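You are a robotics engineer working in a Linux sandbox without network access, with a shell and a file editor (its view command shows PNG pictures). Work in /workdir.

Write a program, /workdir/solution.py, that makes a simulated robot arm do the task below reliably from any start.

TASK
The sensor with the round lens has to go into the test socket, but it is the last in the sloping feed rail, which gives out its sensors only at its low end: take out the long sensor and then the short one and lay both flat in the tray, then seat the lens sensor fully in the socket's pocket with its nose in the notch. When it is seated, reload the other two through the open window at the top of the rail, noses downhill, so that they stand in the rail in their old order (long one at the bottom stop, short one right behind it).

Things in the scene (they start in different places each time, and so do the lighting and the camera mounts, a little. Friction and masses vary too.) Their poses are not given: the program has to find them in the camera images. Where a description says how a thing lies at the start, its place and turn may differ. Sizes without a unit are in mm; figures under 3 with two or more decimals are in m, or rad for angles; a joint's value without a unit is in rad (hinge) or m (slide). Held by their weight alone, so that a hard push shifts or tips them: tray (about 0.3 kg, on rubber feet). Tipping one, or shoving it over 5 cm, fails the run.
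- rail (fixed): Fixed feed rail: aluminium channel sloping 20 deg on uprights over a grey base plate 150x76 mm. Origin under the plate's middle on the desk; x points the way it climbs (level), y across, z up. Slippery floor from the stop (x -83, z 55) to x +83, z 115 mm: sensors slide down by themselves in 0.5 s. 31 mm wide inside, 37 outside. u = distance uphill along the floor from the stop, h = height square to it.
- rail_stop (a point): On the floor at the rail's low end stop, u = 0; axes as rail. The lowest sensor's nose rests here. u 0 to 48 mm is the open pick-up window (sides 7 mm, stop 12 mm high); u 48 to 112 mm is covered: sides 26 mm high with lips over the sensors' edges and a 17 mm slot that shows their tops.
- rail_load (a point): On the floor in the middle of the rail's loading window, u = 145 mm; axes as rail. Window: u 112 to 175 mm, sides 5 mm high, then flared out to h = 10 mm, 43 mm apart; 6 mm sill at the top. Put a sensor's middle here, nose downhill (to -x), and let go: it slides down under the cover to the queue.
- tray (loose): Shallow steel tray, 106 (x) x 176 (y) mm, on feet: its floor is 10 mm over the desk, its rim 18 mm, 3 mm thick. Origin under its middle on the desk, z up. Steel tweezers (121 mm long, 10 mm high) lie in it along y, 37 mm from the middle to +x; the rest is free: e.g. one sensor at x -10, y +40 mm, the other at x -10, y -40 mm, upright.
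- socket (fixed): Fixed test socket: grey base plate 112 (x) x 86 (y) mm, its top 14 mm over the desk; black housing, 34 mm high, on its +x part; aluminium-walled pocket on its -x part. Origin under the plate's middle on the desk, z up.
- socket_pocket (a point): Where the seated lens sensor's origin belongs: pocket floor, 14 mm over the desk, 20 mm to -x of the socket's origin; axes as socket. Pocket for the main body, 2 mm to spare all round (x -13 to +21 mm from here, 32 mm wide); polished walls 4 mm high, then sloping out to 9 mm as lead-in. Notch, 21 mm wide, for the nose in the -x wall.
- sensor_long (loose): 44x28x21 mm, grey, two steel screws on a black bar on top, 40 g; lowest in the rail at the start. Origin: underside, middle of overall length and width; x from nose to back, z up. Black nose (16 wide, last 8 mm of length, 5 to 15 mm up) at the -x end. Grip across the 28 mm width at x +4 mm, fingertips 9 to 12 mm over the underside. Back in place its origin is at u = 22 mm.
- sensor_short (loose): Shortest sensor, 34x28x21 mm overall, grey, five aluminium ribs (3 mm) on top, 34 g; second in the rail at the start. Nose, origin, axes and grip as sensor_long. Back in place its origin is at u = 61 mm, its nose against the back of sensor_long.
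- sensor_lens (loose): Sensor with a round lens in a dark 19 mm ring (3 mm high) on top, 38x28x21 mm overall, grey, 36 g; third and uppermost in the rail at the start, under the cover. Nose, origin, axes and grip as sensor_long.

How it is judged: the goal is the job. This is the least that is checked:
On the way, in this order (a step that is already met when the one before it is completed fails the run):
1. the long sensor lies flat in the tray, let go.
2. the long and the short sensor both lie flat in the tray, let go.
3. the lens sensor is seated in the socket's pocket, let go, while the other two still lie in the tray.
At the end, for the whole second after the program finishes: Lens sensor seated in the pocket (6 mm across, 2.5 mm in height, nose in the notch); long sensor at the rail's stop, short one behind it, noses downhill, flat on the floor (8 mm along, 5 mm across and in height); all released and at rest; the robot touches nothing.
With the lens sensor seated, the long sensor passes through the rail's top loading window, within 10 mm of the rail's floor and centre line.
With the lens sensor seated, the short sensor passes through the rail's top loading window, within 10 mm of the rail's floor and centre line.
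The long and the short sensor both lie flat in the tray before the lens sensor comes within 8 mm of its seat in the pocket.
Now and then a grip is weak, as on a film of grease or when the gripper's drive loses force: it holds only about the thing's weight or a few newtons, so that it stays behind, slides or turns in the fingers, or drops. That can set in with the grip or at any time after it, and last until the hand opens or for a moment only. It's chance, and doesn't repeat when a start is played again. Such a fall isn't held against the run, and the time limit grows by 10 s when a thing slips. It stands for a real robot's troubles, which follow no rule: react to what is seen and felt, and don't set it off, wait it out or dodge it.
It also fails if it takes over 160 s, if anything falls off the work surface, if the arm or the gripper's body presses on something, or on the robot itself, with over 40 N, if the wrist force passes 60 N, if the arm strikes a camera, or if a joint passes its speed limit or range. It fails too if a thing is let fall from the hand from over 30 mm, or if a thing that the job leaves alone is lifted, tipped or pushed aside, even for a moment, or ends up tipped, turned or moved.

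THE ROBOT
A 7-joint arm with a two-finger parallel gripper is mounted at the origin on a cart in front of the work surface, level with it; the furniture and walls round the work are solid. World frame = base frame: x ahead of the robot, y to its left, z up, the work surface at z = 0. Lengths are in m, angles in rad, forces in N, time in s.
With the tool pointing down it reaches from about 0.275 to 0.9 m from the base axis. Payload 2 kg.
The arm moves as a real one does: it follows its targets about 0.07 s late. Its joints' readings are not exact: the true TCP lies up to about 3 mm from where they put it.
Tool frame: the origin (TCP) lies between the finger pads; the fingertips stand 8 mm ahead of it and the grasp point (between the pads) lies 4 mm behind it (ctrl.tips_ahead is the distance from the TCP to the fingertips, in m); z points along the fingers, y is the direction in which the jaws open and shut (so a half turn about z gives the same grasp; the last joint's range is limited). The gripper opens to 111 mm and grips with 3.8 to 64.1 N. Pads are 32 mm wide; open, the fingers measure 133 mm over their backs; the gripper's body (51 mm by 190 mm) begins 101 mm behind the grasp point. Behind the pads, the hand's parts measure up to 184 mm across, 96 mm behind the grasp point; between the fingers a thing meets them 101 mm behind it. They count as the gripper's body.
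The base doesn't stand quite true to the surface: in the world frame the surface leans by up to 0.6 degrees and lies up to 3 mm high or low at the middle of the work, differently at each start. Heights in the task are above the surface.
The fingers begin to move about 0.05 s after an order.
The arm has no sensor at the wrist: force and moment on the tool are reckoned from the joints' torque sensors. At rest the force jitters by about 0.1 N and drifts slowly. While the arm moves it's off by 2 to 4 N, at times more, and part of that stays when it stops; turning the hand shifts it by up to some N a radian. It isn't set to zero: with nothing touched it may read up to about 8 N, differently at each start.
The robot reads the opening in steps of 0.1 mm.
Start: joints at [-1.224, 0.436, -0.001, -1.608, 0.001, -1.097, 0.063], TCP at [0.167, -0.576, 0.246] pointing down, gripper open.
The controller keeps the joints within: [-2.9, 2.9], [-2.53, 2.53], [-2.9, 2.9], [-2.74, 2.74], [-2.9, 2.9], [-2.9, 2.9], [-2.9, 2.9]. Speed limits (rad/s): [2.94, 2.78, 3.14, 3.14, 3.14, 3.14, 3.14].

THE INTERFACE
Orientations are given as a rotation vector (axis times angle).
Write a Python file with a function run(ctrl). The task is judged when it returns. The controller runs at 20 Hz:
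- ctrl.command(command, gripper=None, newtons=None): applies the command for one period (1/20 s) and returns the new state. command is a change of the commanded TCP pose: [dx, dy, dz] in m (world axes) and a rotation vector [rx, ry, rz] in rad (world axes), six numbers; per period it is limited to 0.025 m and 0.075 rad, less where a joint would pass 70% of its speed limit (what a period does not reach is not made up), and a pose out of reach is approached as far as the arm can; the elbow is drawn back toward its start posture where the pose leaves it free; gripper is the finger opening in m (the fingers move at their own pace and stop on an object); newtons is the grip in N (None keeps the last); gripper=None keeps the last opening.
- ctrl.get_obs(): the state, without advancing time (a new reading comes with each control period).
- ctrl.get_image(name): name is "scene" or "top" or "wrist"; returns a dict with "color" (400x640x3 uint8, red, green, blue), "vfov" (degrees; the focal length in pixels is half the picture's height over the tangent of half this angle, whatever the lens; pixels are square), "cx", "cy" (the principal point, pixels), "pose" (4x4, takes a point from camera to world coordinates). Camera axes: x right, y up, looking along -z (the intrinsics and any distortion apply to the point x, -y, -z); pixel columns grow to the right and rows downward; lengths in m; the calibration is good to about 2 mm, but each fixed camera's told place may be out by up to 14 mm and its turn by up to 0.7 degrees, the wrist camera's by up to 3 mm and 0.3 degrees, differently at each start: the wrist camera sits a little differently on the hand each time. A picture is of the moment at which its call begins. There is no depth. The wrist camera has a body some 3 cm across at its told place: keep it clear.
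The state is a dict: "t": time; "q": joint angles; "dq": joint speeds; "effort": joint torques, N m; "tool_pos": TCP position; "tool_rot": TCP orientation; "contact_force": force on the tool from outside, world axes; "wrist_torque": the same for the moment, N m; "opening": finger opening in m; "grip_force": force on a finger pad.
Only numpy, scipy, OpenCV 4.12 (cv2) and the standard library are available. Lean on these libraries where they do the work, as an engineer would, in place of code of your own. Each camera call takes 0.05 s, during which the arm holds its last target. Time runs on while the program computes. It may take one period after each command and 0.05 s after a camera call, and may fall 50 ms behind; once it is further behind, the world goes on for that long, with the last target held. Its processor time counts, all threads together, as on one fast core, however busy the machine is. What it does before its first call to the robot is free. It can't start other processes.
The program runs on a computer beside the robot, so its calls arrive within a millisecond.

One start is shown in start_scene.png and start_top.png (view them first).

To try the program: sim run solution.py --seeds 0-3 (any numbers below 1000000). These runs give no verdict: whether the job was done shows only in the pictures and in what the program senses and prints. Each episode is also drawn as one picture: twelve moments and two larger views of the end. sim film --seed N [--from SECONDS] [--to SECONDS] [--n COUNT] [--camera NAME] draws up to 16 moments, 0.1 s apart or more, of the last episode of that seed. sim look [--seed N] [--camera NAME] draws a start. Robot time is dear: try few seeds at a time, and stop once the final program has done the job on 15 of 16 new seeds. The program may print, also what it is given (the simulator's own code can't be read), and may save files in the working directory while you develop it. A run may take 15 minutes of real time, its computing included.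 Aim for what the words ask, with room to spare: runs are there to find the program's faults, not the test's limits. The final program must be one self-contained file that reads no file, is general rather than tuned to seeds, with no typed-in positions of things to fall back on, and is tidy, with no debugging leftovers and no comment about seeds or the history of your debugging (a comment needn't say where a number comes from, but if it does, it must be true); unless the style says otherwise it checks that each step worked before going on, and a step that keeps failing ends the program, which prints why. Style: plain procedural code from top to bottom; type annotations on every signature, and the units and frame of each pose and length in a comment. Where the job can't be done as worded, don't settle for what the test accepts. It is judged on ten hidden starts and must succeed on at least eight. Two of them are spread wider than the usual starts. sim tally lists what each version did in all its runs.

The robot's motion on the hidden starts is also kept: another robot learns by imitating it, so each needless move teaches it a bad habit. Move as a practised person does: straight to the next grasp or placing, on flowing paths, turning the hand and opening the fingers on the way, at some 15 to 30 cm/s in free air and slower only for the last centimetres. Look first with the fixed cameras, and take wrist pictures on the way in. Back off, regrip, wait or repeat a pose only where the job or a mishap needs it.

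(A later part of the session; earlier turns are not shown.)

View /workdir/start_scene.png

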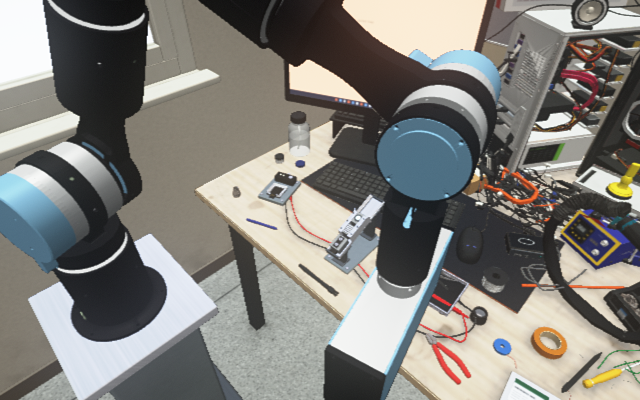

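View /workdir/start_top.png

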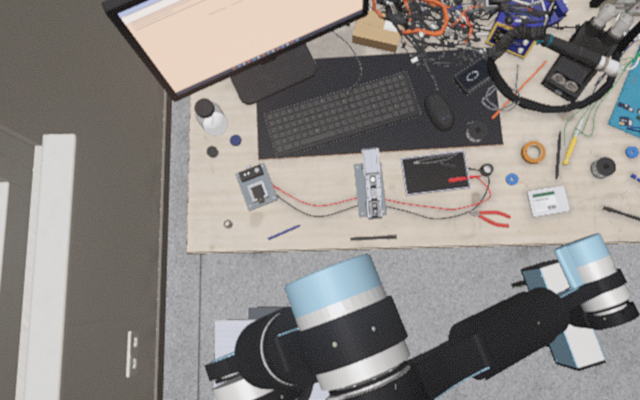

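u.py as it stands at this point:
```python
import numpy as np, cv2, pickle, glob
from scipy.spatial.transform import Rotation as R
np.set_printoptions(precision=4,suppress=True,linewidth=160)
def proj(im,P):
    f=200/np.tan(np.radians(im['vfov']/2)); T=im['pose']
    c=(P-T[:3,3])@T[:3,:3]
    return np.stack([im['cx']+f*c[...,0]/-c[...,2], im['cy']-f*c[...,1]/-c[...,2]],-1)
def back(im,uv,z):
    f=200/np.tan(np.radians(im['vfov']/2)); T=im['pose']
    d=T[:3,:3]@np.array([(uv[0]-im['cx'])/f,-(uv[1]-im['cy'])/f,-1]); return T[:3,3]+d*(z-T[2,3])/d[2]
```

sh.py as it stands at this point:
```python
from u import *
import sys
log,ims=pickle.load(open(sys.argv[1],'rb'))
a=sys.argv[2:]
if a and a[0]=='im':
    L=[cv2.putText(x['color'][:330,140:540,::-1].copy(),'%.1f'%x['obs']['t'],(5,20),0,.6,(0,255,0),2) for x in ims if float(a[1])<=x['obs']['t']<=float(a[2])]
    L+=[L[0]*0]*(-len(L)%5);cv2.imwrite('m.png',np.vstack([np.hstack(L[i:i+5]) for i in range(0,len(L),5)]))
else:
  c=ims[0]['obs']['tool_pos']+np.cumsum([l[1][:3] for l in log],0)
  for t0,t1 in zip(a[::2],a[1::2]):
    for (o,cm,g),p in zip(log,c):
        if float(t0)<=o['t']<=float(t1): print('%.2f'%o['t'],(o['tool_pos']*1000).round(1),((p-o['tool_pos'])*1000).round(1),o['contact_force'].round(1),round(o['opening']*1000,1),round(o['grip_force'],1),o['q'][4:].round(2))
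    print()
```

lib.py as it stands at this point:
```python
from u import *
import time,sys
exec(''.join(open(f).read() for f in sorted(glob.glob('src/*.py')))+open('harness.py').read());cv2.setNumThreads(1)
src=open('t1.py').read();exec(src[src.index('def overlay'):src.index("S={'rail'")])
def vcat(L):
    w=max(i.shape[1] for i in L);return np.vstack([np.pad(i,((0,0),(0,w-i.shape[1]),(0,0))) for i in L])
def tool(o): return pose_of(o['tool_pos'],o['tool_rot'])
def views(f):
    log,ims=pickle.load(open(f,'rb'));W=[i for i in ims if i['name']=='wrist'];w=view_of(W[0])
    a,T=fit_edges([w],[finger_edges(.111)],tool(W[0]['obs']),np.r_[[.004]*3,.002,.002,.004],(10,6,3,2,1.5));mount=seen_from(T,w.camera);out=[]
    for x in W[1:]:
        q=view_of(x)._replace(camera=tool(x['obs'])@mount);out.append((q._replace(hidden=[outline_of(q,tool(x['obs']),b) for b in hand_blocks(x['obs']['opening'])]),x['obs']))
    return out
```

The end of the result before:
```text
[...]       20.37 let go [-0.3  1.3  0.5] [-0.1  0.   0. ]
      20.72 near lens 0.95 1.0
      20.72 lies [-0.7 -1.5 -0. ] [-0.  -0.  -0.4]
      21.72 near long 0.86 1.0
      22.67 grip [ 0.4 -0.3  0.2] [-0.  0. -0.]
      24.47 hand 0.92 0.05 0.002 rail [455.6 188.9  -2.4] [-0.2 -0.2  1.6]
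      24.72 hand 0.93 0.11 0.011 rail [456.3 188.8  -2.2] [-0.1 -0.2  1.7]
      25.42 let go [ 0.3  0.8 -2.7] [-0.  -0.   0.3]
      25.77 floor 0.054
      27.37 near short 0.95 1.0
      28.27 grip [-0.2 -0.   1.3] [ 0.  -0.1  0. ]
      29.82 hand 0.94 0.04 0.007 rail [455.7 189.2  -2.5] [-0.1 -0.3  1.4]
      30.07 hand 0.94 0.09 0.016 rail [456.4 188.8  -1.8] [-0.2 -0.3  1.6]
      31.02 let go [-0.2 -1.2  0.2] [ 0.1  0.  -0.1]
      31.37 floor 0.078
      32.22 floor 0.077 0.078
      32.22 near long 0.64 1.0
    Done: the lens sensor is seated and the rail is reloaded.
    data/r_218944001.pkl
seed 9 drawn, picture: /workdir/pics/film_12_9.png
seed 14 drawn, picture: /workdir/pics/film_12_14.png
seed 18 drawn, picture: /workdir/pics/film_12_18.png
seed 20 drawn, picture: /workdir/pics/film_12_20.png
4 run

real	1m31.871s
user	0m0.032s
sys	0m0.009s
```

```bash
cd /workdir; cat > fo.py <<'E'
from u import *
import sys
from scipy.ndimage import median_filter
for f in sys.argv[1:]:
    log,ims=pickle.load(open(f,'rb'));F=np.array([l[0]['contact_force'] for l in log]);d=F-median_filter(F,(21,1));print(f)
    for l,x in zip(log,d):
        if np.linalg.norm(x)>6: print('  %.2f'%l[0]['t'],x.round(1),round(l[0]['opening']*1e3,1),round(l[0]['grip_force'],1))
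E
python3 fo.py data/r_218950106.pkl data/r_218951770.pkl data/r_218956498.pkl data/r_218944001.pkl
python3 sh.py data/r_218951770.pkl 9.0 9.9 27.0 28.1;python3 sh.py data/r_218956498.pkl 19.7 20.2 27.9 28.6;  python3 sh.py data/r_218944001.pkl 4.2 5.2 25 25.45
cat > t6.py <<'E'
from lib import *
out=[]
for f,ts in (('data/r_218951770.pkl',(18.23,28.06)),('data/r_218956498.pkl',(10.06,28.06,29.61,29.81)),('data/r_218944001.pkl',(15.62,32.22))):
    V=views(f)
    for t in ts:
        v,o=min(V,key=lambda x:abs(x[1]['t']-t));out.append(cv2.resize(v.picture[170:310,280:400,::-1],None,fx=4,fy=4,interpolation=cv2.INTER_CUBIC))
cv2.imwrite('m.png',vcat([hcat(out[:4]),hcat(out[4:])]))
E
python3 t6.py
```

View /workdir/m.png

```text
data/r_218950106.pkl
  10.00 [-3.3 -0.1  7.1] 27.9 12.0
  12.80 [-1.6  0.5 15.6] 27.9 12.0
  12.85 [-2.3  1.6 19.3] 27.9 12.0
  12.90 [-2.2  1.8 15.6] 27.9 12.0
  18.25 [-1.1 -4.7 15.5] 27.9 20.2
  18.30 [-1.9 -2.5 17.4] 27.9 20.6
  18.35 [-1.2 -2.3 13.6] 27.9 19.5
  18.40 [ 0.3 -1.8 11.2] 34.2 5.4
  20.70 [-0.9  1.5  9.4] 27.9 12.0
  20.75 [-2.8  1.9 16.8] 27.9 12.0
  20.85 [-2.5  1.7 13.6] 27.9 12.0
data/r_218951770.pkl
  10.83 [-6.1  0.2 11.9] 27.9 12.0
  17.73 [-2.6  1.6 14.3] 27.9 18.8
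  17.78 [-3.8  2.5 16.4] 27.9 20.2
  17.83 [-4.2  3.4 19.6] 27.9 21.7
  17.88 [-1.8  2.9 18.1] 34.2 9.1
  27.86 [-0.7  6.6  1.5] 35.4 12.0
  27.91 [-0.7  7.4  1.4] 35.5 12.0
  27.96 [-0.8  8.2  1.4] 35.5 12.0
  28.81 [ 2.6 16.1  1.8] 41.8 10.5
  28.86 [-0.5 -5.5  3.5] 36.0 12.0
  29.11 [-0.1  5.4  6.4] 36.2 12.0
  29.16 [-0.1  6.9  5.8] 36.4 12.0
  29.21 [0.1 8.  5.3] 36.4 12.0
  29.26 [-0.3  9.1  4.7] 36.5 12.0
  29.31 [-0.1  7.9  4.1] 36.8 12.0
  29.36 [-0.4  8.   5. ] 37.6 12.0
  29.41 [-1.2 -8.8 -0.9] 43.1 6.3
  29.51 [-0.7 -7.4 -0.4] 47.6 6.8
  29.61 [-0.5 -8.  -0.4] 48.1 7.2
  29.66 [ 0.2 -8.6 -0.6] 48.2 7.3
  29.71 [-0.5 -9.3 -0.8] 48.2 7.1
  29.76 [ -1.5 -10.5  -0.6] 48.2 6.6
data/r_218956498.pkl
  7.81 [-2.   4.2 23.1] 27.9 12.0
  7.86 [-0.9  1.3 10.2] 27.9 12.0
  10.96 [ 3.  -5.6 10. ] 30.3 12.0
  13.71 [-1.7  1.6 17.3] 27.9 12.0
  13.76 [-1.7  0.9 16.6] 27.9 12.0
  13.81 [-0.7 -0.4 11.7] 27.9 12.0
  20.01 [-3.4  7.3 25.6] 27.9 25.8
  20.06 [-4.   8.3 28.5] 27.9 28.2
  20.11 [-2.8  6.  16.7] 27.9 22.1
  20.16 [-0.1  2.1  9.2] 34.2 4.5
  25.16 [-1.2 -4.6  5.7] 27.9 12.0
  32.16 [-4.9  1.6 11.1] 27.9 12.0
  32.21 [-4.8  0.9 10.8] 27.9 12.0
  32.26 [-4.4  0.7  8.9] 27.9 12.0
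data/r_218944001.pkl
  4.77 [-7.  -0.4 11.7] 27.9 12.0
  4.82 [-8.6 -1.5 18.7] 27.9 12.0
  4.92 [-5.8 -1.9 12. ] 27.9 12.0
  7.72 [-1.2  2.5 12.5] 27.9 12.0
  7.77 [-1.5  1.4  9.3] 27.9 12.0
  20.37 [-0.2  1.4  7.3] 34.3 3.2
  22.62 [-0.5  2.   8.8] 27.9 12.0
  22.67 [-1.2  2.7 12.9] 27.9 12.0
  22.77 [-0.8  3.1 16.7] 27.9 12.0
  25.27 [-2.2  3.2  4.9] 27.9 12.0
9.03 [ 416.7 -254.3   78.5] [-0.8  0.4 -1.4] [ 2.8  2.6 -0.1] 41.7 0.0 [ 0.57 -0.33 -1.37]
9.08 [ 416.3 -254.7   78.3] [-0.4  0.9 -1.2] [2.8 1.9 0. ] 30.1 0.5 [ 0.57 -0.33 -1.37]
9.13 [ 416.3 -254.8   78.3] [-0.3  1.2 -1.1] [2.2 3.3 3.8] 27.9 12.0 [ 0.57 -0.33 -1.37]
9.18 [ 416.3 -254.8   78.3] [-0.3  1.2 -1.1] [1.9 2.4 2.8] 27.9 12.0 [ 0.57 -0.33 -1.37]
9.28 [ 416.3 -254.7   78.3] [0.2 1.3 0.2] [2.7 1.8 0.4] 27.9 12.0 [ 0.57 -0.33 -1.37]
9.33 [ 416.3 -254.1   78.5] [-0.3  0.7  1.8] [ 2.8  2.1 -0.6] 27.9 3.3 [ 0.57 -0.33 -1.37]
9.38 [ 415.9 -253.2   79.3] [-0.9 -0.2  4. ] [ 3.1  2.2 -1.4] 27.9 2.7 [ 0.57 -0.34 -1.37]
9.43 [ 414.9 -252.8   81.3] [-1.4 -0.9  6.1] [ 3.5  1.  -1.6] 27.9 2.6 [ 0.57 -0.35 -1.37]
9.48 [ 413.6 -253.    84.9] [-1.7 -0.9  7.5] [ 3.7  1.7 -1.2] 27.9 2.6 [ 0.56 -0.35 -1.37]
9.53 [ 411.8 -253.3   89.9] [-1.7 -0.4  8.1] [ 3.5  2.2 -1.6] 24.0 0.0 [ 0.56 -0.37 -1.36]
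9.58 [ 410.1 -253.8   96. ] [-1.2  0.2  5.9] [ 2.7  2.2 -0.7] 8.4 0.0 [ 0.55 -0.38 -1.35]
9.63 [ 409.  -254.5  102. ] [-0.9  0.9  2.4] [2.8 2.2 0.6] 14.4 0.0 [ 0.55 -0.39 -1.35]
9.68 [ 408.6 -255.1  106.7] [-1.   1.6 -1.1] [2.4 1.9 0.7] 26.2 0.0 [ 0.55 -0.4  -1.35]
9.73 [ 408.7 -255.2  109.2] [-1.4  1.9 -3.5] [2.4 1.8 1.2] 38.9 0.0 [ 0.54 -0.4  -1.34]
9.78 [ 408.6 -254.7  109.6] [-1.7  1.7 -4.2] [ 2.2  1.9 -0.1] 44.8 0.0 [ 0.54 -0.4  -1.34]
9.88 [ 407.6 -253.6  107.4] [-0.6  0.7 -3.9] [ 2.5  1.4 -0. ] 47.6 0.0 [ 0.54 -0.41 -1.34]

27.01 [ 499.8 -372.    33.8] [-0.1  0.4 -1.2] [ 2.3  1.4 -0.5] 47.9 0.0 [-0.11 -0.47 -0.6 ]
27.06 [ 499.8 -372.    33.4] [-0.1  0.4 -1.2] [ 2.3  1.2 -0.7] 47.9 0.0 [-0.1  -0.47 -0.6 ]
27.11 [ 499.9 -372.1   33. ] [-0.1  0.4 -1.2] [ 2.5  1.1 -0.8] 47.9 0.0 [-0.1  -0.47 -0.6 ]
27.16 [ 499.9 -372.1   32.6] [-0.1  0.4 -1.2] [ 2.5  1.3 -0.6] 47.9 0.0 [-0.1  -0.47 -0.6 ]
27.21 [ 499.9 -372.2   32.2] [-0.1  0.4 -1.2] [ 2.6  1.3 -0.5] 47.9 0.0 [-0.1  -0.47 -0.61]
27.26 [ 499.9 -372.2   31.8] [-0.   0.4 -1.2] [ 2.7  1.2 -0.6] 47.9 0.0 [-0.1  -0.47 -0.61]
27.31 [ 500.  -372.3   31.5] [-0.1  0.4 -1.2] [ 2.9  1.4 -0.7] 47.9 0.0 [-0.1  -0.47 -0.61]
27.36 [ 500.  -372.3   31.1] [-0.1  0.5 -0.8] [ 3.3  1.4 -0.9] 47.9 0.0 [-0.1  -0.47 -0.61]
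27.41 [ 499.9 -372.3   30.9] [-0.   0.4 -0.5] [ 3.3  1.5 -1. ] 41.7 0.0 [-0.1  -0.47 -0.61]
27.46 [ 499.3 -370.3   30.2] [ 0.6 -1.6  0.1] [3.7 7.3 3.9] 35.4 11.9 [-0.09 -0.47 -0.61]
27.51 [ 499.4 -370.3   30.3] [ 0.7 -2.   0.1] [3.1 8.1 0.1] 35.4 12.0 [-0.09 -0.47 -0.61]
27.56 [ 499.4 -370.3   30.3] [ 0.8 -2.5  0.2] [ 3.   7.3 -0.2] 35.4 12.0 [-0.09 -0.47 -0.61]
27.61 [ 499.4 -370.3   30.3] [ 1.  -2.8  0.4] [3.2 9.  0.7] 35.4 12.0 [-0.09 -0.47 -0.61]
27.66 [ 499.4 -370.3   30.3] [ 1.1 -3.2  0.5] [ 3.  10.   1.1] 35.4 12.0 [-0.09 -0.47 -0.61]
27.71 [ 499.4 -370.3   30.3] [ 1.2 -3.6  0.7] [ 2.9 11.   1.3] 35.4 12.0 [-0.09 -0.47 -0.62]
27.76 [ 499.4 -370.3   30.3] [ 1.3 -4.   0.8] [ 2.6 11.9  1.4] 35.4 12.0 [-0.09 -0.47 -0.62]
27.81 [ 499.4 -370.4   30.3] [ 1.5 -4.4  1. ] [ 2.5 12.8  1.3] 35.4 12.0 [-0.09 -0.47 -0.62]
27.86 [ 499.4 -370.4   30.3] [ 1.6 -4.8  1.1] [ 2.5 13.9  1.4] 35.4 12.0 [-0.08 -0.47 -0.62]
27.91 [ 499.4 -370.4   30.3] [ 1.7 -5.2  1.3] [ 2.5 14.7  1.3] 35.5 12.0 [-0.08 -0.47 -0.62]
27.96 [ 499.4 -370.4   30.3] [ 1.8 -5.5  1.4] [ 2.4 15.5  1.3] 35.5 12.0 [-0.08 -0.47 -0.62]
28.01 [ 500.5 -372.3   30.9] [ 0.8 -3.7  0.8] [ 3.5  1.6 -1.3] 41.5 0.0 [-0.08 -0.47 -0.62]
28.06 [ 501.6 -374.7   31.8] [-0.5 -1.2 -0.1] [ 3.2  4.3 -2.3] 45.8 1.9 [-0.08 -0.47 -0.62]

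19.71 [ 498.9 -422.8   44.8] [ 0.1 -0.2 -5.2] [-0.9 -7.  -0.4] 27.9 12.0 [-0.02 -0.78 -0.7 ]
19.76 [ 499.1 -422.6   41. ] [-0.3 -0.6 -4.1] [-1.2 -6.4 -1. ] 27.9 12.0 [-0.02 -0.78 -0.7 ]
19.81 [ 499.1 -422.6   38.3] [-0.4 -1.  -3.5] [-1.2 -5.8 -0.6] 27.9 12.0 [-0.02 -0.77 -0.7 ]
19.86 [ 498.7 -422.7   36.5] [-0.1 -1.1 -3.3] [-2.8 -7.   0.3] 27.9 12.0 [-0.02 -0.77 -0.7 ]
19.91 [ 498.7 -422.7   35. ] [-0.2 -1.2 -3.1] [-3.6 -6.9  1.1] 27.9 12.0 [-0.02 -0.76 -0.7 ]
19.96 [ 498.7 -422.8   33.7] [-0.4 -1.3 -2.9] [-3.5 -6.   0.8] 27.9 12.0 [-0.02 -0.76 -0.7 ]
20.01 [ 498.7 -422.8   33. ] [-0.5 -1.3 -2.8] [-4.5  0.7 25.7] 27.9 25.8 [-0.02 -0.76 -0.7 ]
20.06 [ 498.7 -422.8   32.9] [-0.7 -1.3 -1.6] [-5.2  1.7 28.7] 27.9 28.2 [-0.02 -0.76 -0.7 ]
20.11 [ 498.7 -422.9   33.1] [-0.7 -1.3 -1.8] [-4.  -0.6 16.8] 27.9 22.1 [-0.02 -0.76 -0.7 ]
20.16 [ 499.5 -423.5   33.1] [-1.4 -0.6 -1.8] [-1.3 -4.5  9.3] 34.2 4.5 [-0.02 -0.76 -0.7 ]

27.91 [ 519.6 -208.6   27.3] [-0.7 -0.7 -0.8] [-0.1 -6.7  0.6] 41.7 0.0 [ 0.04 -0.6  -0.47]
27.96 [ 519.4 -208.8   27.4] [-0.6 -0.6 -0.7] [-0.3 -6.5  0.5] 30.1 0.0 [ 0.04 -0.6  -0.47]
28.01 [ 519.3 -209.1   27.4] [-0.5 -0.3 -0.6] [-0.2 -6.5  0.1] 27.9 12.0 [ 0.04 -0.6  -0.47]
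28.06 [ 519.1 -209.3   27.5] [-0.4 -0.1 -0.6] [-0.4 -6.7  0.1] 27.9 12.0 [ 0.04 -0.6  -0.47]
28.16 [ 519.  -209.4   27.5] [-0.3  0.   0.4] [-0.4 -6.7  0.3] 27.9 12.0 [ 0.04 -0.6  -0.47]
28.21 [ 518.6 -209.3   27.6] [ 0.2 -0.   2.5] [ 0.1 -6.9 -0.5] 27.9 12.0 [ 0.04 -0.6  -0.47]
28.26 [ 517.6 -208.9   28.3] [ 1.3 -0.3  5.2] [-0.2 -7.3 -1.1] 27.9 12.0 [ 0.04 -0.61 -0.47]
28.31 [ 516.8 -208.6   30.6] [ 2.5 -0.6  8. ] [-0.6 -7.  -1.4] 27.9 12.0 [ 0.04 -0.61 -0.47]
28.36 [ 516.7 -208.5   34.9] [ 2.9 -0.6 10.4] [-0.4 -6.2 -2. ] 27.9 12.0 [ 0.04 -0.62 -0.47]
28.41 [ 517.2 -208.5   41.3] [ 2.7  0.  12.1] [-0.4 -6.1 -2.6] 27.9 12.0 [ 0.04 -0.63 -0.47]
28.46 [ 518.1 -208.3   49.7] [ 2.1  1.2 13. ] [-0.2 -7.  -2.4] 27.9 12.0 [ 0.04 -0.65 -0.47]
28.51 [ 519.1 -207.6   59.6] [ 1.6  2.9 13.1] [-0.3 -7.  -1.5] 27.9 12.0 [ 0.04 -0.66 -0.46]
28.56 [ 520.  -206.    70.3] [ 1.3  5.2 12.7] [-0.6 -6.9 -1.9] 27.9 12.0 [ 0.04 -0.68 -0.46]

4.22 [377.8 168.4 108.2] [ 15.6  31.  -30.9] [-0.6 -7.4 -1.5] 47.9 0.0 [-1.38 -0.4   2.09]
4.27 [379.5 171.4 101.9] [ 16.2  30.9 -29.4] [-0.6 -6.9 -1.2] 47.9 0.0 [-1.43 -0.42  2.13]
4.32 [381.4 174.9  96.6] [ 16.4  30.2 -28.2] [-0.9 -6.4 -0.7] 47.9 0.0 [-1.48 -0.44  2.16]
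4.37 [383.4 178.4  92.1] [ 16.4  29.2 -27.2] [-1.3 -5.8 -0.2] 47.9 0.0 [-1.52 -0.45  2.19]
4.42 [385.3 181.3  88.3] [ 16.3  28.3 -26.3] [-1.2 -6.1 -0.3] 47.9 0.0 [-1.55 -0.46  2.22]
4.47 [387.1 183.5  85.3] [ 15.9  27.5 -25.3] [-1.5 -6.2 -0.8] 47.9 0.0 [-1.58 -0.47  2.24]
4.52 [388.5 185.1  83. ] [ 15.5  26.9 -24.5] [-1.8 -6.4 -1. ] 47.9 0.0 [-1.6  -0.48  2.25]
4.57 [389.8 186.2  81.3] [ 15.1  26.6 -23.8] [-1.5 -6.4 -1.2] 47.9 0.0 [-1.62 -0.49  2.26]
4.62 [390.9 186.9  80.4] [ 14.4  26.5 -23.4] [-1.4 -6.7 -1.5] 47.9 0.0 [-1.63 -0.49  2.27]
4.67 [391.9 187.4  80.2] [ 13.6  26.4 -23.5] [-1.6 -7.  -1.3] 41.7 0.0 [-1.63 -0.49  2.27]
4.72 [392.9 187.7  80.3] [ 12.7  26.4 -24. ] [-1.8 -6.9 -1.5] 30.1 0.0 [-1.64 -0.49  2.27]
4.77 [393.4 187.9  80.5] [ 12.   26.5 -24.5] [-8.5 -7.2 10.4] 27.9 12.0 [-1.64 -0.49  2.28]
4.82 [393.5 188.   80.5] [ 11.9  26.5 -24.4] [-10.1  -7.9  17.3] 27.9 12.0 [-1.65 -0.49  2.28]
4.92 [393.6 188.   80.4] [ 12.4  26.4 -23.1] [-7.4 -8.4 10.6] 27.9 12.0 [-1.65 -0.49  2.28]
4.97 [393.5 188.3  80.7] [ 11.6  26.3 -21.9] [-1.4 -6.8 -2. ] 27.9 12.0 [-1.64 -0.49  2.27]
5.02 [392.9 188.5  81.6] [ 10.8  26.2 -20.2] [-1.3 -6.8 -2.4] 27.9 12.0 [-1.63 -0.48  2.26]
5.07 [391.9 188.3  83.4] [ 10.2  26.3 -18.2] [ 1.2 -6.8 -2.1] 27.9 12.0 [-1.62 -0.47  2.25]
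5.12 [390.6 188.   86.7] [  9.6  26.3 -16.6] [ 0.8 -6.4 -2.3] 27.9 12.0 [-1.6  -0.45  2.23]
5.17 [388.4 187.9  90.9] [ 10.1  25.6 -15.5] [-1.3 -6.4 -2.6] 27.9 12.0 [-1.56 -0.44  2.2 ]

25.02 [496.9 191.8 146.3] [ 14.5  23.4 -31.4] [-2.5 -5.9 -2.3] 27.9 12.0 [-0.16 -0.3   0.65]
25.07 [498.8 191.5 141.1] [ 14.2  23.9 -30. ] [-1.9 -6.  -2.4] 27.9 12.0 [-0.16 -0.29  0.65]
25.12 [500.6 190.3 136.2] [ 13.6  25.3 -28.2] [-1.9 -6.3 -3. ] 27.9 12.0 [-0.16 -0.28  0.65]
25.17 [502.2 188.9 132.1] [ 13.   27.  -26.5] [-1.1 -5.6 -2.7] 27.9 12.0 [-0.16 -0.28  0.65]
25.22 [503.5 188.  129. ] [ 12.5  28.2 -25.2] [-0.7 -5.3 -1.6] 27.9 12.0 [-0.15 -0.27  0.64]
25.27 [504.5 188.2 126.9] [ 12.1  28.6 -24.4] [-3.3 -2.6  2.6] 27.9 12.0 [-0.15 -0.27  0.64]
25.32 [505.5 189.1 125.9] [ 10.8  28.1 -22.6] [-0.3 -5.7 -2.6] 27.9 12.0 [-0.15 -0.26  0.64]
25.37 [505.5 189.4 125.8] [ 10.8  27.8 -22.5] [-0.9 -5.8 -2.4] 27.9 12.0 [-0.15 -0.26  0.64]
25.42 [505.4 189.8 126.3] [ 10.9  27.4 -22.9] [-1.2 -5.9 -1.9] 34.2 0.0 [-0.15 -0.26  0.64]
```

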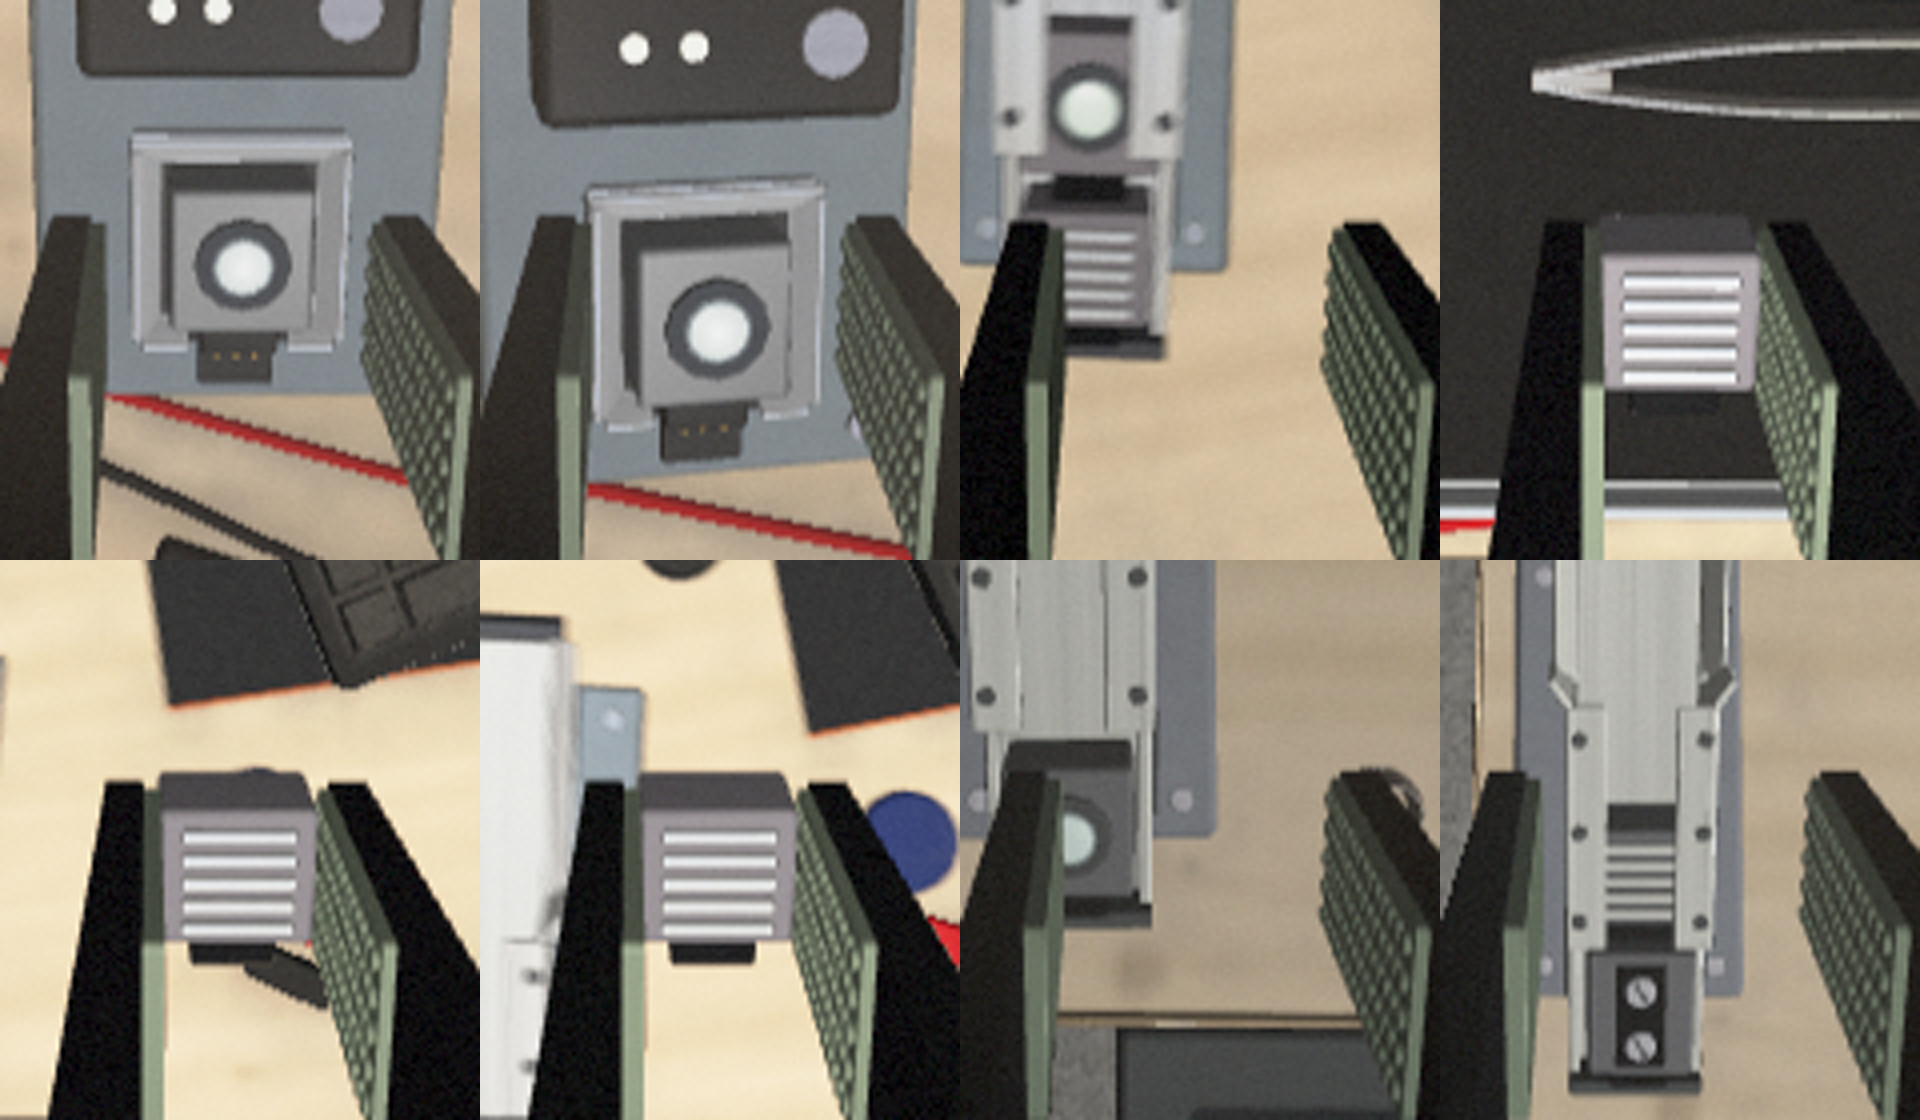

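```bash
cd /workdir; cat > id2.py <<'E'
from u import *
import sys
H=np.array([-2,-5,-6,-4,8,28,45,29,7])/100
E=[];Vv=[];ER=[]
for f in sys.argv[1:]:
    log,ims=pickle.load(open(f,'rb'));c=ims[0]['obs']['tool_pos']+np.cumsum([l[1][:3] for l in log],0)
    U=[];Y=[];ev=[];t=log[0][0]['t']-.05;g0=None
    for (o,_,g),p in zip(log,c):
        for k in range(round((o['t']-t)/.05)-1): U.append(U[-1]);Y.append([np.nan]*3)
        if g0 is not None and (g==0)!=(g0==0): ev.append((len(U),R.from_rotvec(o['tool_rot']).as_matrix()))
        U.append(p);Y.append(o['tool_pos']);t=o['t'];g0=g
    U=np.array(U);Y=np.array(Y);Q=np.array([l[0]['q'] for l in log]);print(f,Q.min(0).round(2),Q.max(0).round(2))
    for i,Rm in ev:
        d=np.array([H@U[k-8:k+1] for k in range(i-21,i+12)]);E.append((Y[i-21:i+12]-d)@Rm*1e3);Vv.append(np.gradient(d,axis=0)@Rm*2e4)
E=np.array(E);Vv=np.array(Vv)
for k in range(33): print(k-21,Vv[:,k,2].mean().round(0),np.nanmean(E[:,k],0).round(2),np.nanstd(E[:,k],0).round(2),'y*dir',np.nanmean(E[:,k,1]*np.sign(Vv[:,0,1])).round(2),np.abs(Vv[:,k,1]).mean().round(0))
E
python3 id2.py data/r_218858024.pkl data/r_218950106.pkl;python3 id2.py data/r_218956498.pkl data/r_218944001.pkl | head -2; python3 sh.py data/r_218944001.pkl 2.0 4.2 | cut -c1-60,85-
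```

```text
data/r_218858024.pkl [-1.22  0.08 -0.21 -2.36 -0.   -1.1  -1.23] [ 0.34  0.62  0.28 -1.61  0.68 -0.18  0.22]
data/r_218950106.pkl [-1.22  0.25 -0.16 -2.16 -0.01 -1.1  -1.29] [ 0.41  0.66  0.35 -1.61  0.42 -0.41  0.4 ]
-21 59.0 [ 0.81 -0.11 -2.51] [0.67 1.21 0.5 ] y*dir 0.61 249.0
-20 63.0 [ 0.91  0.43 -2.58] [0.85 0.92 0.58] y*dir 0.6 238.0
-19 73.0 [ 0.78  0.33 -2.52] [0.86 0.97 0.5 ] y*dir 0.48 221.0
-18 85.0 [ 0.77  0.48 -2.52] [0.81 0.88 0.47] y*dir 0.38 209.0
-17 99.0 [ 0.72  0.62 -2.49] [0.75 1.01 0.44] y*dir 0.29 190.0
-16 111.0 [ 0.62  0.83 -2.55] [0.72 0.97 0.42] y*dir 0.23 155.0
-15 118.0 [ 0.19  1.02 -2.6 ] [1.23 0.91 0.44] y*dir 0.6 115.0
-14 119.0 [-0.54  1.06 -2.34] [1.21 0.87 0.43] y*dir 0.34 78.0
-13 118.0 [-0.53  1.32 -2.15] [0.96 0.74 0.53] y*dir -0.25 46.0
-12 118.0 [-0.11  1.41 -1.95] [0.84 0.7  0.51] y*dir -0.41 23.0
-11 114.0 [ 0.22  1.14 -1.73] [0.68 0.83 0.52] y*dir -0.54 9.0
-10 102.0 [ 0.19  0.78 -1.52] [0.63 1.1  0.64] y*dir -0.69 4.0
-9 83.0 [ 0.    0.49 -1.33] [0.62 1.31 0.77] y*dir -0.88 4.0
-8 64.0 [-0.08  0.33 -1.18] [0.59 1.41 0.81] y*dir -1.05 4.0
-7 47.0 [ 0.    0.25 -1.13] [0.54 1.4  0.81] y*dir -1.11 2.0
-6 34.0 [ 0.17  0.21 -1.16] [0.48 1.28 0.76] y*dir -1.05 2.0
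-5 24.0 [ 0.36  0.19 -1.25] [0.44 1.1  0.67] y*dir -0.91 3.0
-4 17.0 [ 0.51  0.19 -1.36] [0.41 0.91 0.59] y*dir -0.74 3.0
-3 11.0 [ 0.61  0.18 -1.42] [0.4  0.74 0.49] y*dir -0.59 3.0
-2 7.0 [ 0.65  0.2  -1.42] [0.39 0.64 0.42] y*dir -0.49 2.0
-1 4.0 [ 0.63  0.23 -1.39] [0.4  0.58 0.37] y*dir -0.41 2.0
0 1.0 [ 0.58  0.24 -1.28] [0.4  0.53 0.33] y*dir -0.32 2.0
1 -1.0 [ 0.54  0.24 -1.11] [0.41 0.46 0.3 ] y*dir -0.25 2.0
2 -4.0 [ 0.5   0.25 -0.91] [0.41 0.34 0.3 ] y*dir -0.17 2.0
3 -10.0 [ 0.42  0.28 -0.63] [0.4  0.31 0.36] y*dir -0.1 2.0
4 -20.0 [ 0.08  0.27 -0.34] [0.58 0.43 0.51] y*dir -0.12 2.0
5 -33.0 [-1.05 -0.06  0.35] [0.73 0.75 0.42] y*dir -0.49 2.0
6 -49.0 [-0.58  0.15 -0.14] [1.06 0.75 0.59] y*dir -0.22 2.0
7 -69.0 [-0.66  0.13 -0.21] [0.88 0.63 0.42] y*dir -0.18 3.0
8 -92.0 [-0.78  0.1  -0.3 ] [0.54 0.51 0.62] y*dir -0.23 8.0
9 -108.0 [-1.03 -0.08  0.35] [0.73 0.67 0.49] y*dir -0.44 14.0
10 -113.0 [-0.33  0.18 -0.78] [1.17 0.85 1.11] y*dir -0.04 21.0
11 -114.0 [-0.24  0.05 -1.2 ] [1.39 0.94 1.09] y*dir 0.1 26.0
data/r_218956498.pkl [-1.22 -0.12 -0.49 -2.47 -1.36 -1.1  -0.7 ] [ 0.98  0.76  0.54 -1.61  0.1  -0.15  1.99]
data/r_218944001.pkl [-1.22 -0.27 -0.53 -2.73 -1.65 -1.1  -1.02] [ 1.17  0.77  1.16 -1.6   0.16  0.01  2.28]
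2.02 [ 225.7 -316.1  236.2] [ 5.2 17.1 -1.9] [ 0.6 -1.6 -0. -0.01]
2.07 [ 228.9 -302.5  235.3] [ 5.2 17.1 -2. ] [ 0.2 -1.5  0.1-0.  ]
2.12 [ 232.2 -289.   234.4] [ 5.2 17.2 -2. ] [ 0.5 -2.2  0.1 0.01]
2.17 [ 235.4 -275.5  233.4] [ 5.3 17.2 -2.1] [ 1.1 -2.2 -0.2 0.02]
2.22 [ 238.7 -262.   232.4] [ 5.3 17.3 -2.2] [ 0.1 -2.7  0.1 0.03]
2.27 [ 241.9 -248.5  231.3] [ 5.4 17.4 -2.3] [ 1.  -2.6  0.5 0.04]
2.32 [ 245.2 -235.   230.2] [ 5.4 17.5 -2.4] [ 0.4 -2.6 -0.1 0.05]
2.37 [ 248.6 -221.4  229. ] [ 5.4 17.5 -2.4] [-0.7 -2.9  0.5 0.07]
2.42 [ 252.  -207.9  227.8] [ 5.4 17.5 -2.5] [ 0.4 -2.8 -0.1 0.09]
2.47 [ 255.3 -194.4  226.6] [ 5.4 17.6 -2.6] [-0.8 -2.8  0.1 0.11]
2.52 [ 258.7 -180.9  225.3] [ 5.4 17.6 -2.7] [-0.8 -2.4 -0.4 0.13]
2.57 [ 262.2 -167.4  223.9] [ 5.3 17.7 -2.8] [-1.1 -1.9 -1.5 0.15]
2.62 [ 265.6 -153.9  222.5] [ 5.3 17.7 -3. ] [-0.9 -3.5 -1.1 0.17]
2.67 [ 269.1 -140.5  221. ] [ 5.3 17.8 -3.1] [-0.9 -2.5 -1.6 0.2 ]
2.72 [ 272.6 -127.   219.5] [ 5.3 17.8 -3.2] [ 0.1 -3.5 -1.  0.23]
2.77 [ 276.1 -113.6  217.9] [ 5.3 17.8 -3.4] [ 0.2 -3.7 -0.3 0.25]
2.82 [ 279.7 -100.1  216.2] [ 5.2 17.9 -3.5] [-0.2 -2.5 -0.1 0.28]
2.87 [283.3 -86.7 214.4] [ 5.2 17.8 -3.7] [ 0.  -3.9 -1.2] 431]
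2.92 [286.9 -73.  212.5] [ 5.2 17.6 -3.8] [-0.6 -3.6 -0. ] 435]
2.97 [290.5 -59.5 210.5] [ 5.2 17.5 -3.9] [-0.1 -4.2 -0.7] 438]
3.02 [294.1 -46.1 208.5] [ 5.2 17.5 -4.1] [-0.5 -4.4 -1. ] 442]
3.07 [297.8 -32.8 206.4] [ 5.2 17.5 -4.3] [-1.  -4.3  0.9] 445]
3.12 [301.6 -19.5 204.4] [ 5.1 17.5 -4.8] [-1.8 -4.1  0.3] 449]
3.17 [305.4  -6.2 202.2] [ 5.  17.4 -5.2] [-1.5 -5.1 -0.8] 453]
3.22 [309.3   7.  199.7] [ 5.  17.4 -5.6] [-1.2 -4.8 -0.5] 458]
3.27 [313.1  20.3 197.1] [ 5.  17.3 -5.9] [-0.9 -5.5 -0.1] 462]
3.32 [317.   33.5 194.2] [ 5.  17.2 -6.2] [-0.6 -5.6 -0.2] 467]
3.37 [321.   46.6 191.1] [ 5.  17.  -6.5] [-1.5 -4.5  0.1] 473]
3.42 [325.2  59.8 187.7] [ 6.9 23.  -8.9] [-1.3 -7.3 -0.1] 479]
3.52 [332.2  86.5 179.5] [ 6.4 15.6 -7.3] [-3.3 -6.  -1.3] 49 ]
3.57 [336.6  96.7 176. ] [ 6.5 18.5 -8.9] [-1.8 -8.4 -0.5] 498]
3.62 [342.3 110.7 171.6] [  5.6  17.6 -10.2] [-1.  -5.9 -0.5 1.08]
3.67 [346.8 125.2 166.1] [  5.9  15.8 -11.2] [-1.2 -5.5 -0.3 1.18]
3.72 [350.6 137.2 160.3] [  7.1  15.8 -12.6] [-0.4 -4.7 -1.4 1.29]
3.77 [354.1 145.5 155. ] [  8.5  18.1 -15. ] [-0.8 -5.4 -0.8 1.4 ]
3.82 [357.7 150.8 150.1] [  9.7  21.8 -18.4] [-2.3 -6.5 -0.4 1.51]
3.87 [361.3 154.7 145.5] [ 10.5  25.1 -22.3] [-3.1 -6.2 -0.  1.61]
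3.92 [364.7 157.7 140.7] [ 12.7  29.1 -29.6] [-2.7 -6.6 -0.2 1.71]
4.02 [366.9 161.7 129.8] [ 15.2  28.6 -29.2] [-3.2 -6.8 -2.3 1.84]
4.07 [369.9 163.3 126.5] [ 15.7  29.8 -32.9] [-2.2 -6.7 -1.1 1.91]
4.12 [374.1 165.1 121.9] [ 14.1  29.4 -33.8] [-1.  -5.5 -0.6 1.98]
4.17 [376.3 166.5 115.2] [ 14.6  30.2 -32.7] [-0.7 -6.7 -0.7 2.04]
```

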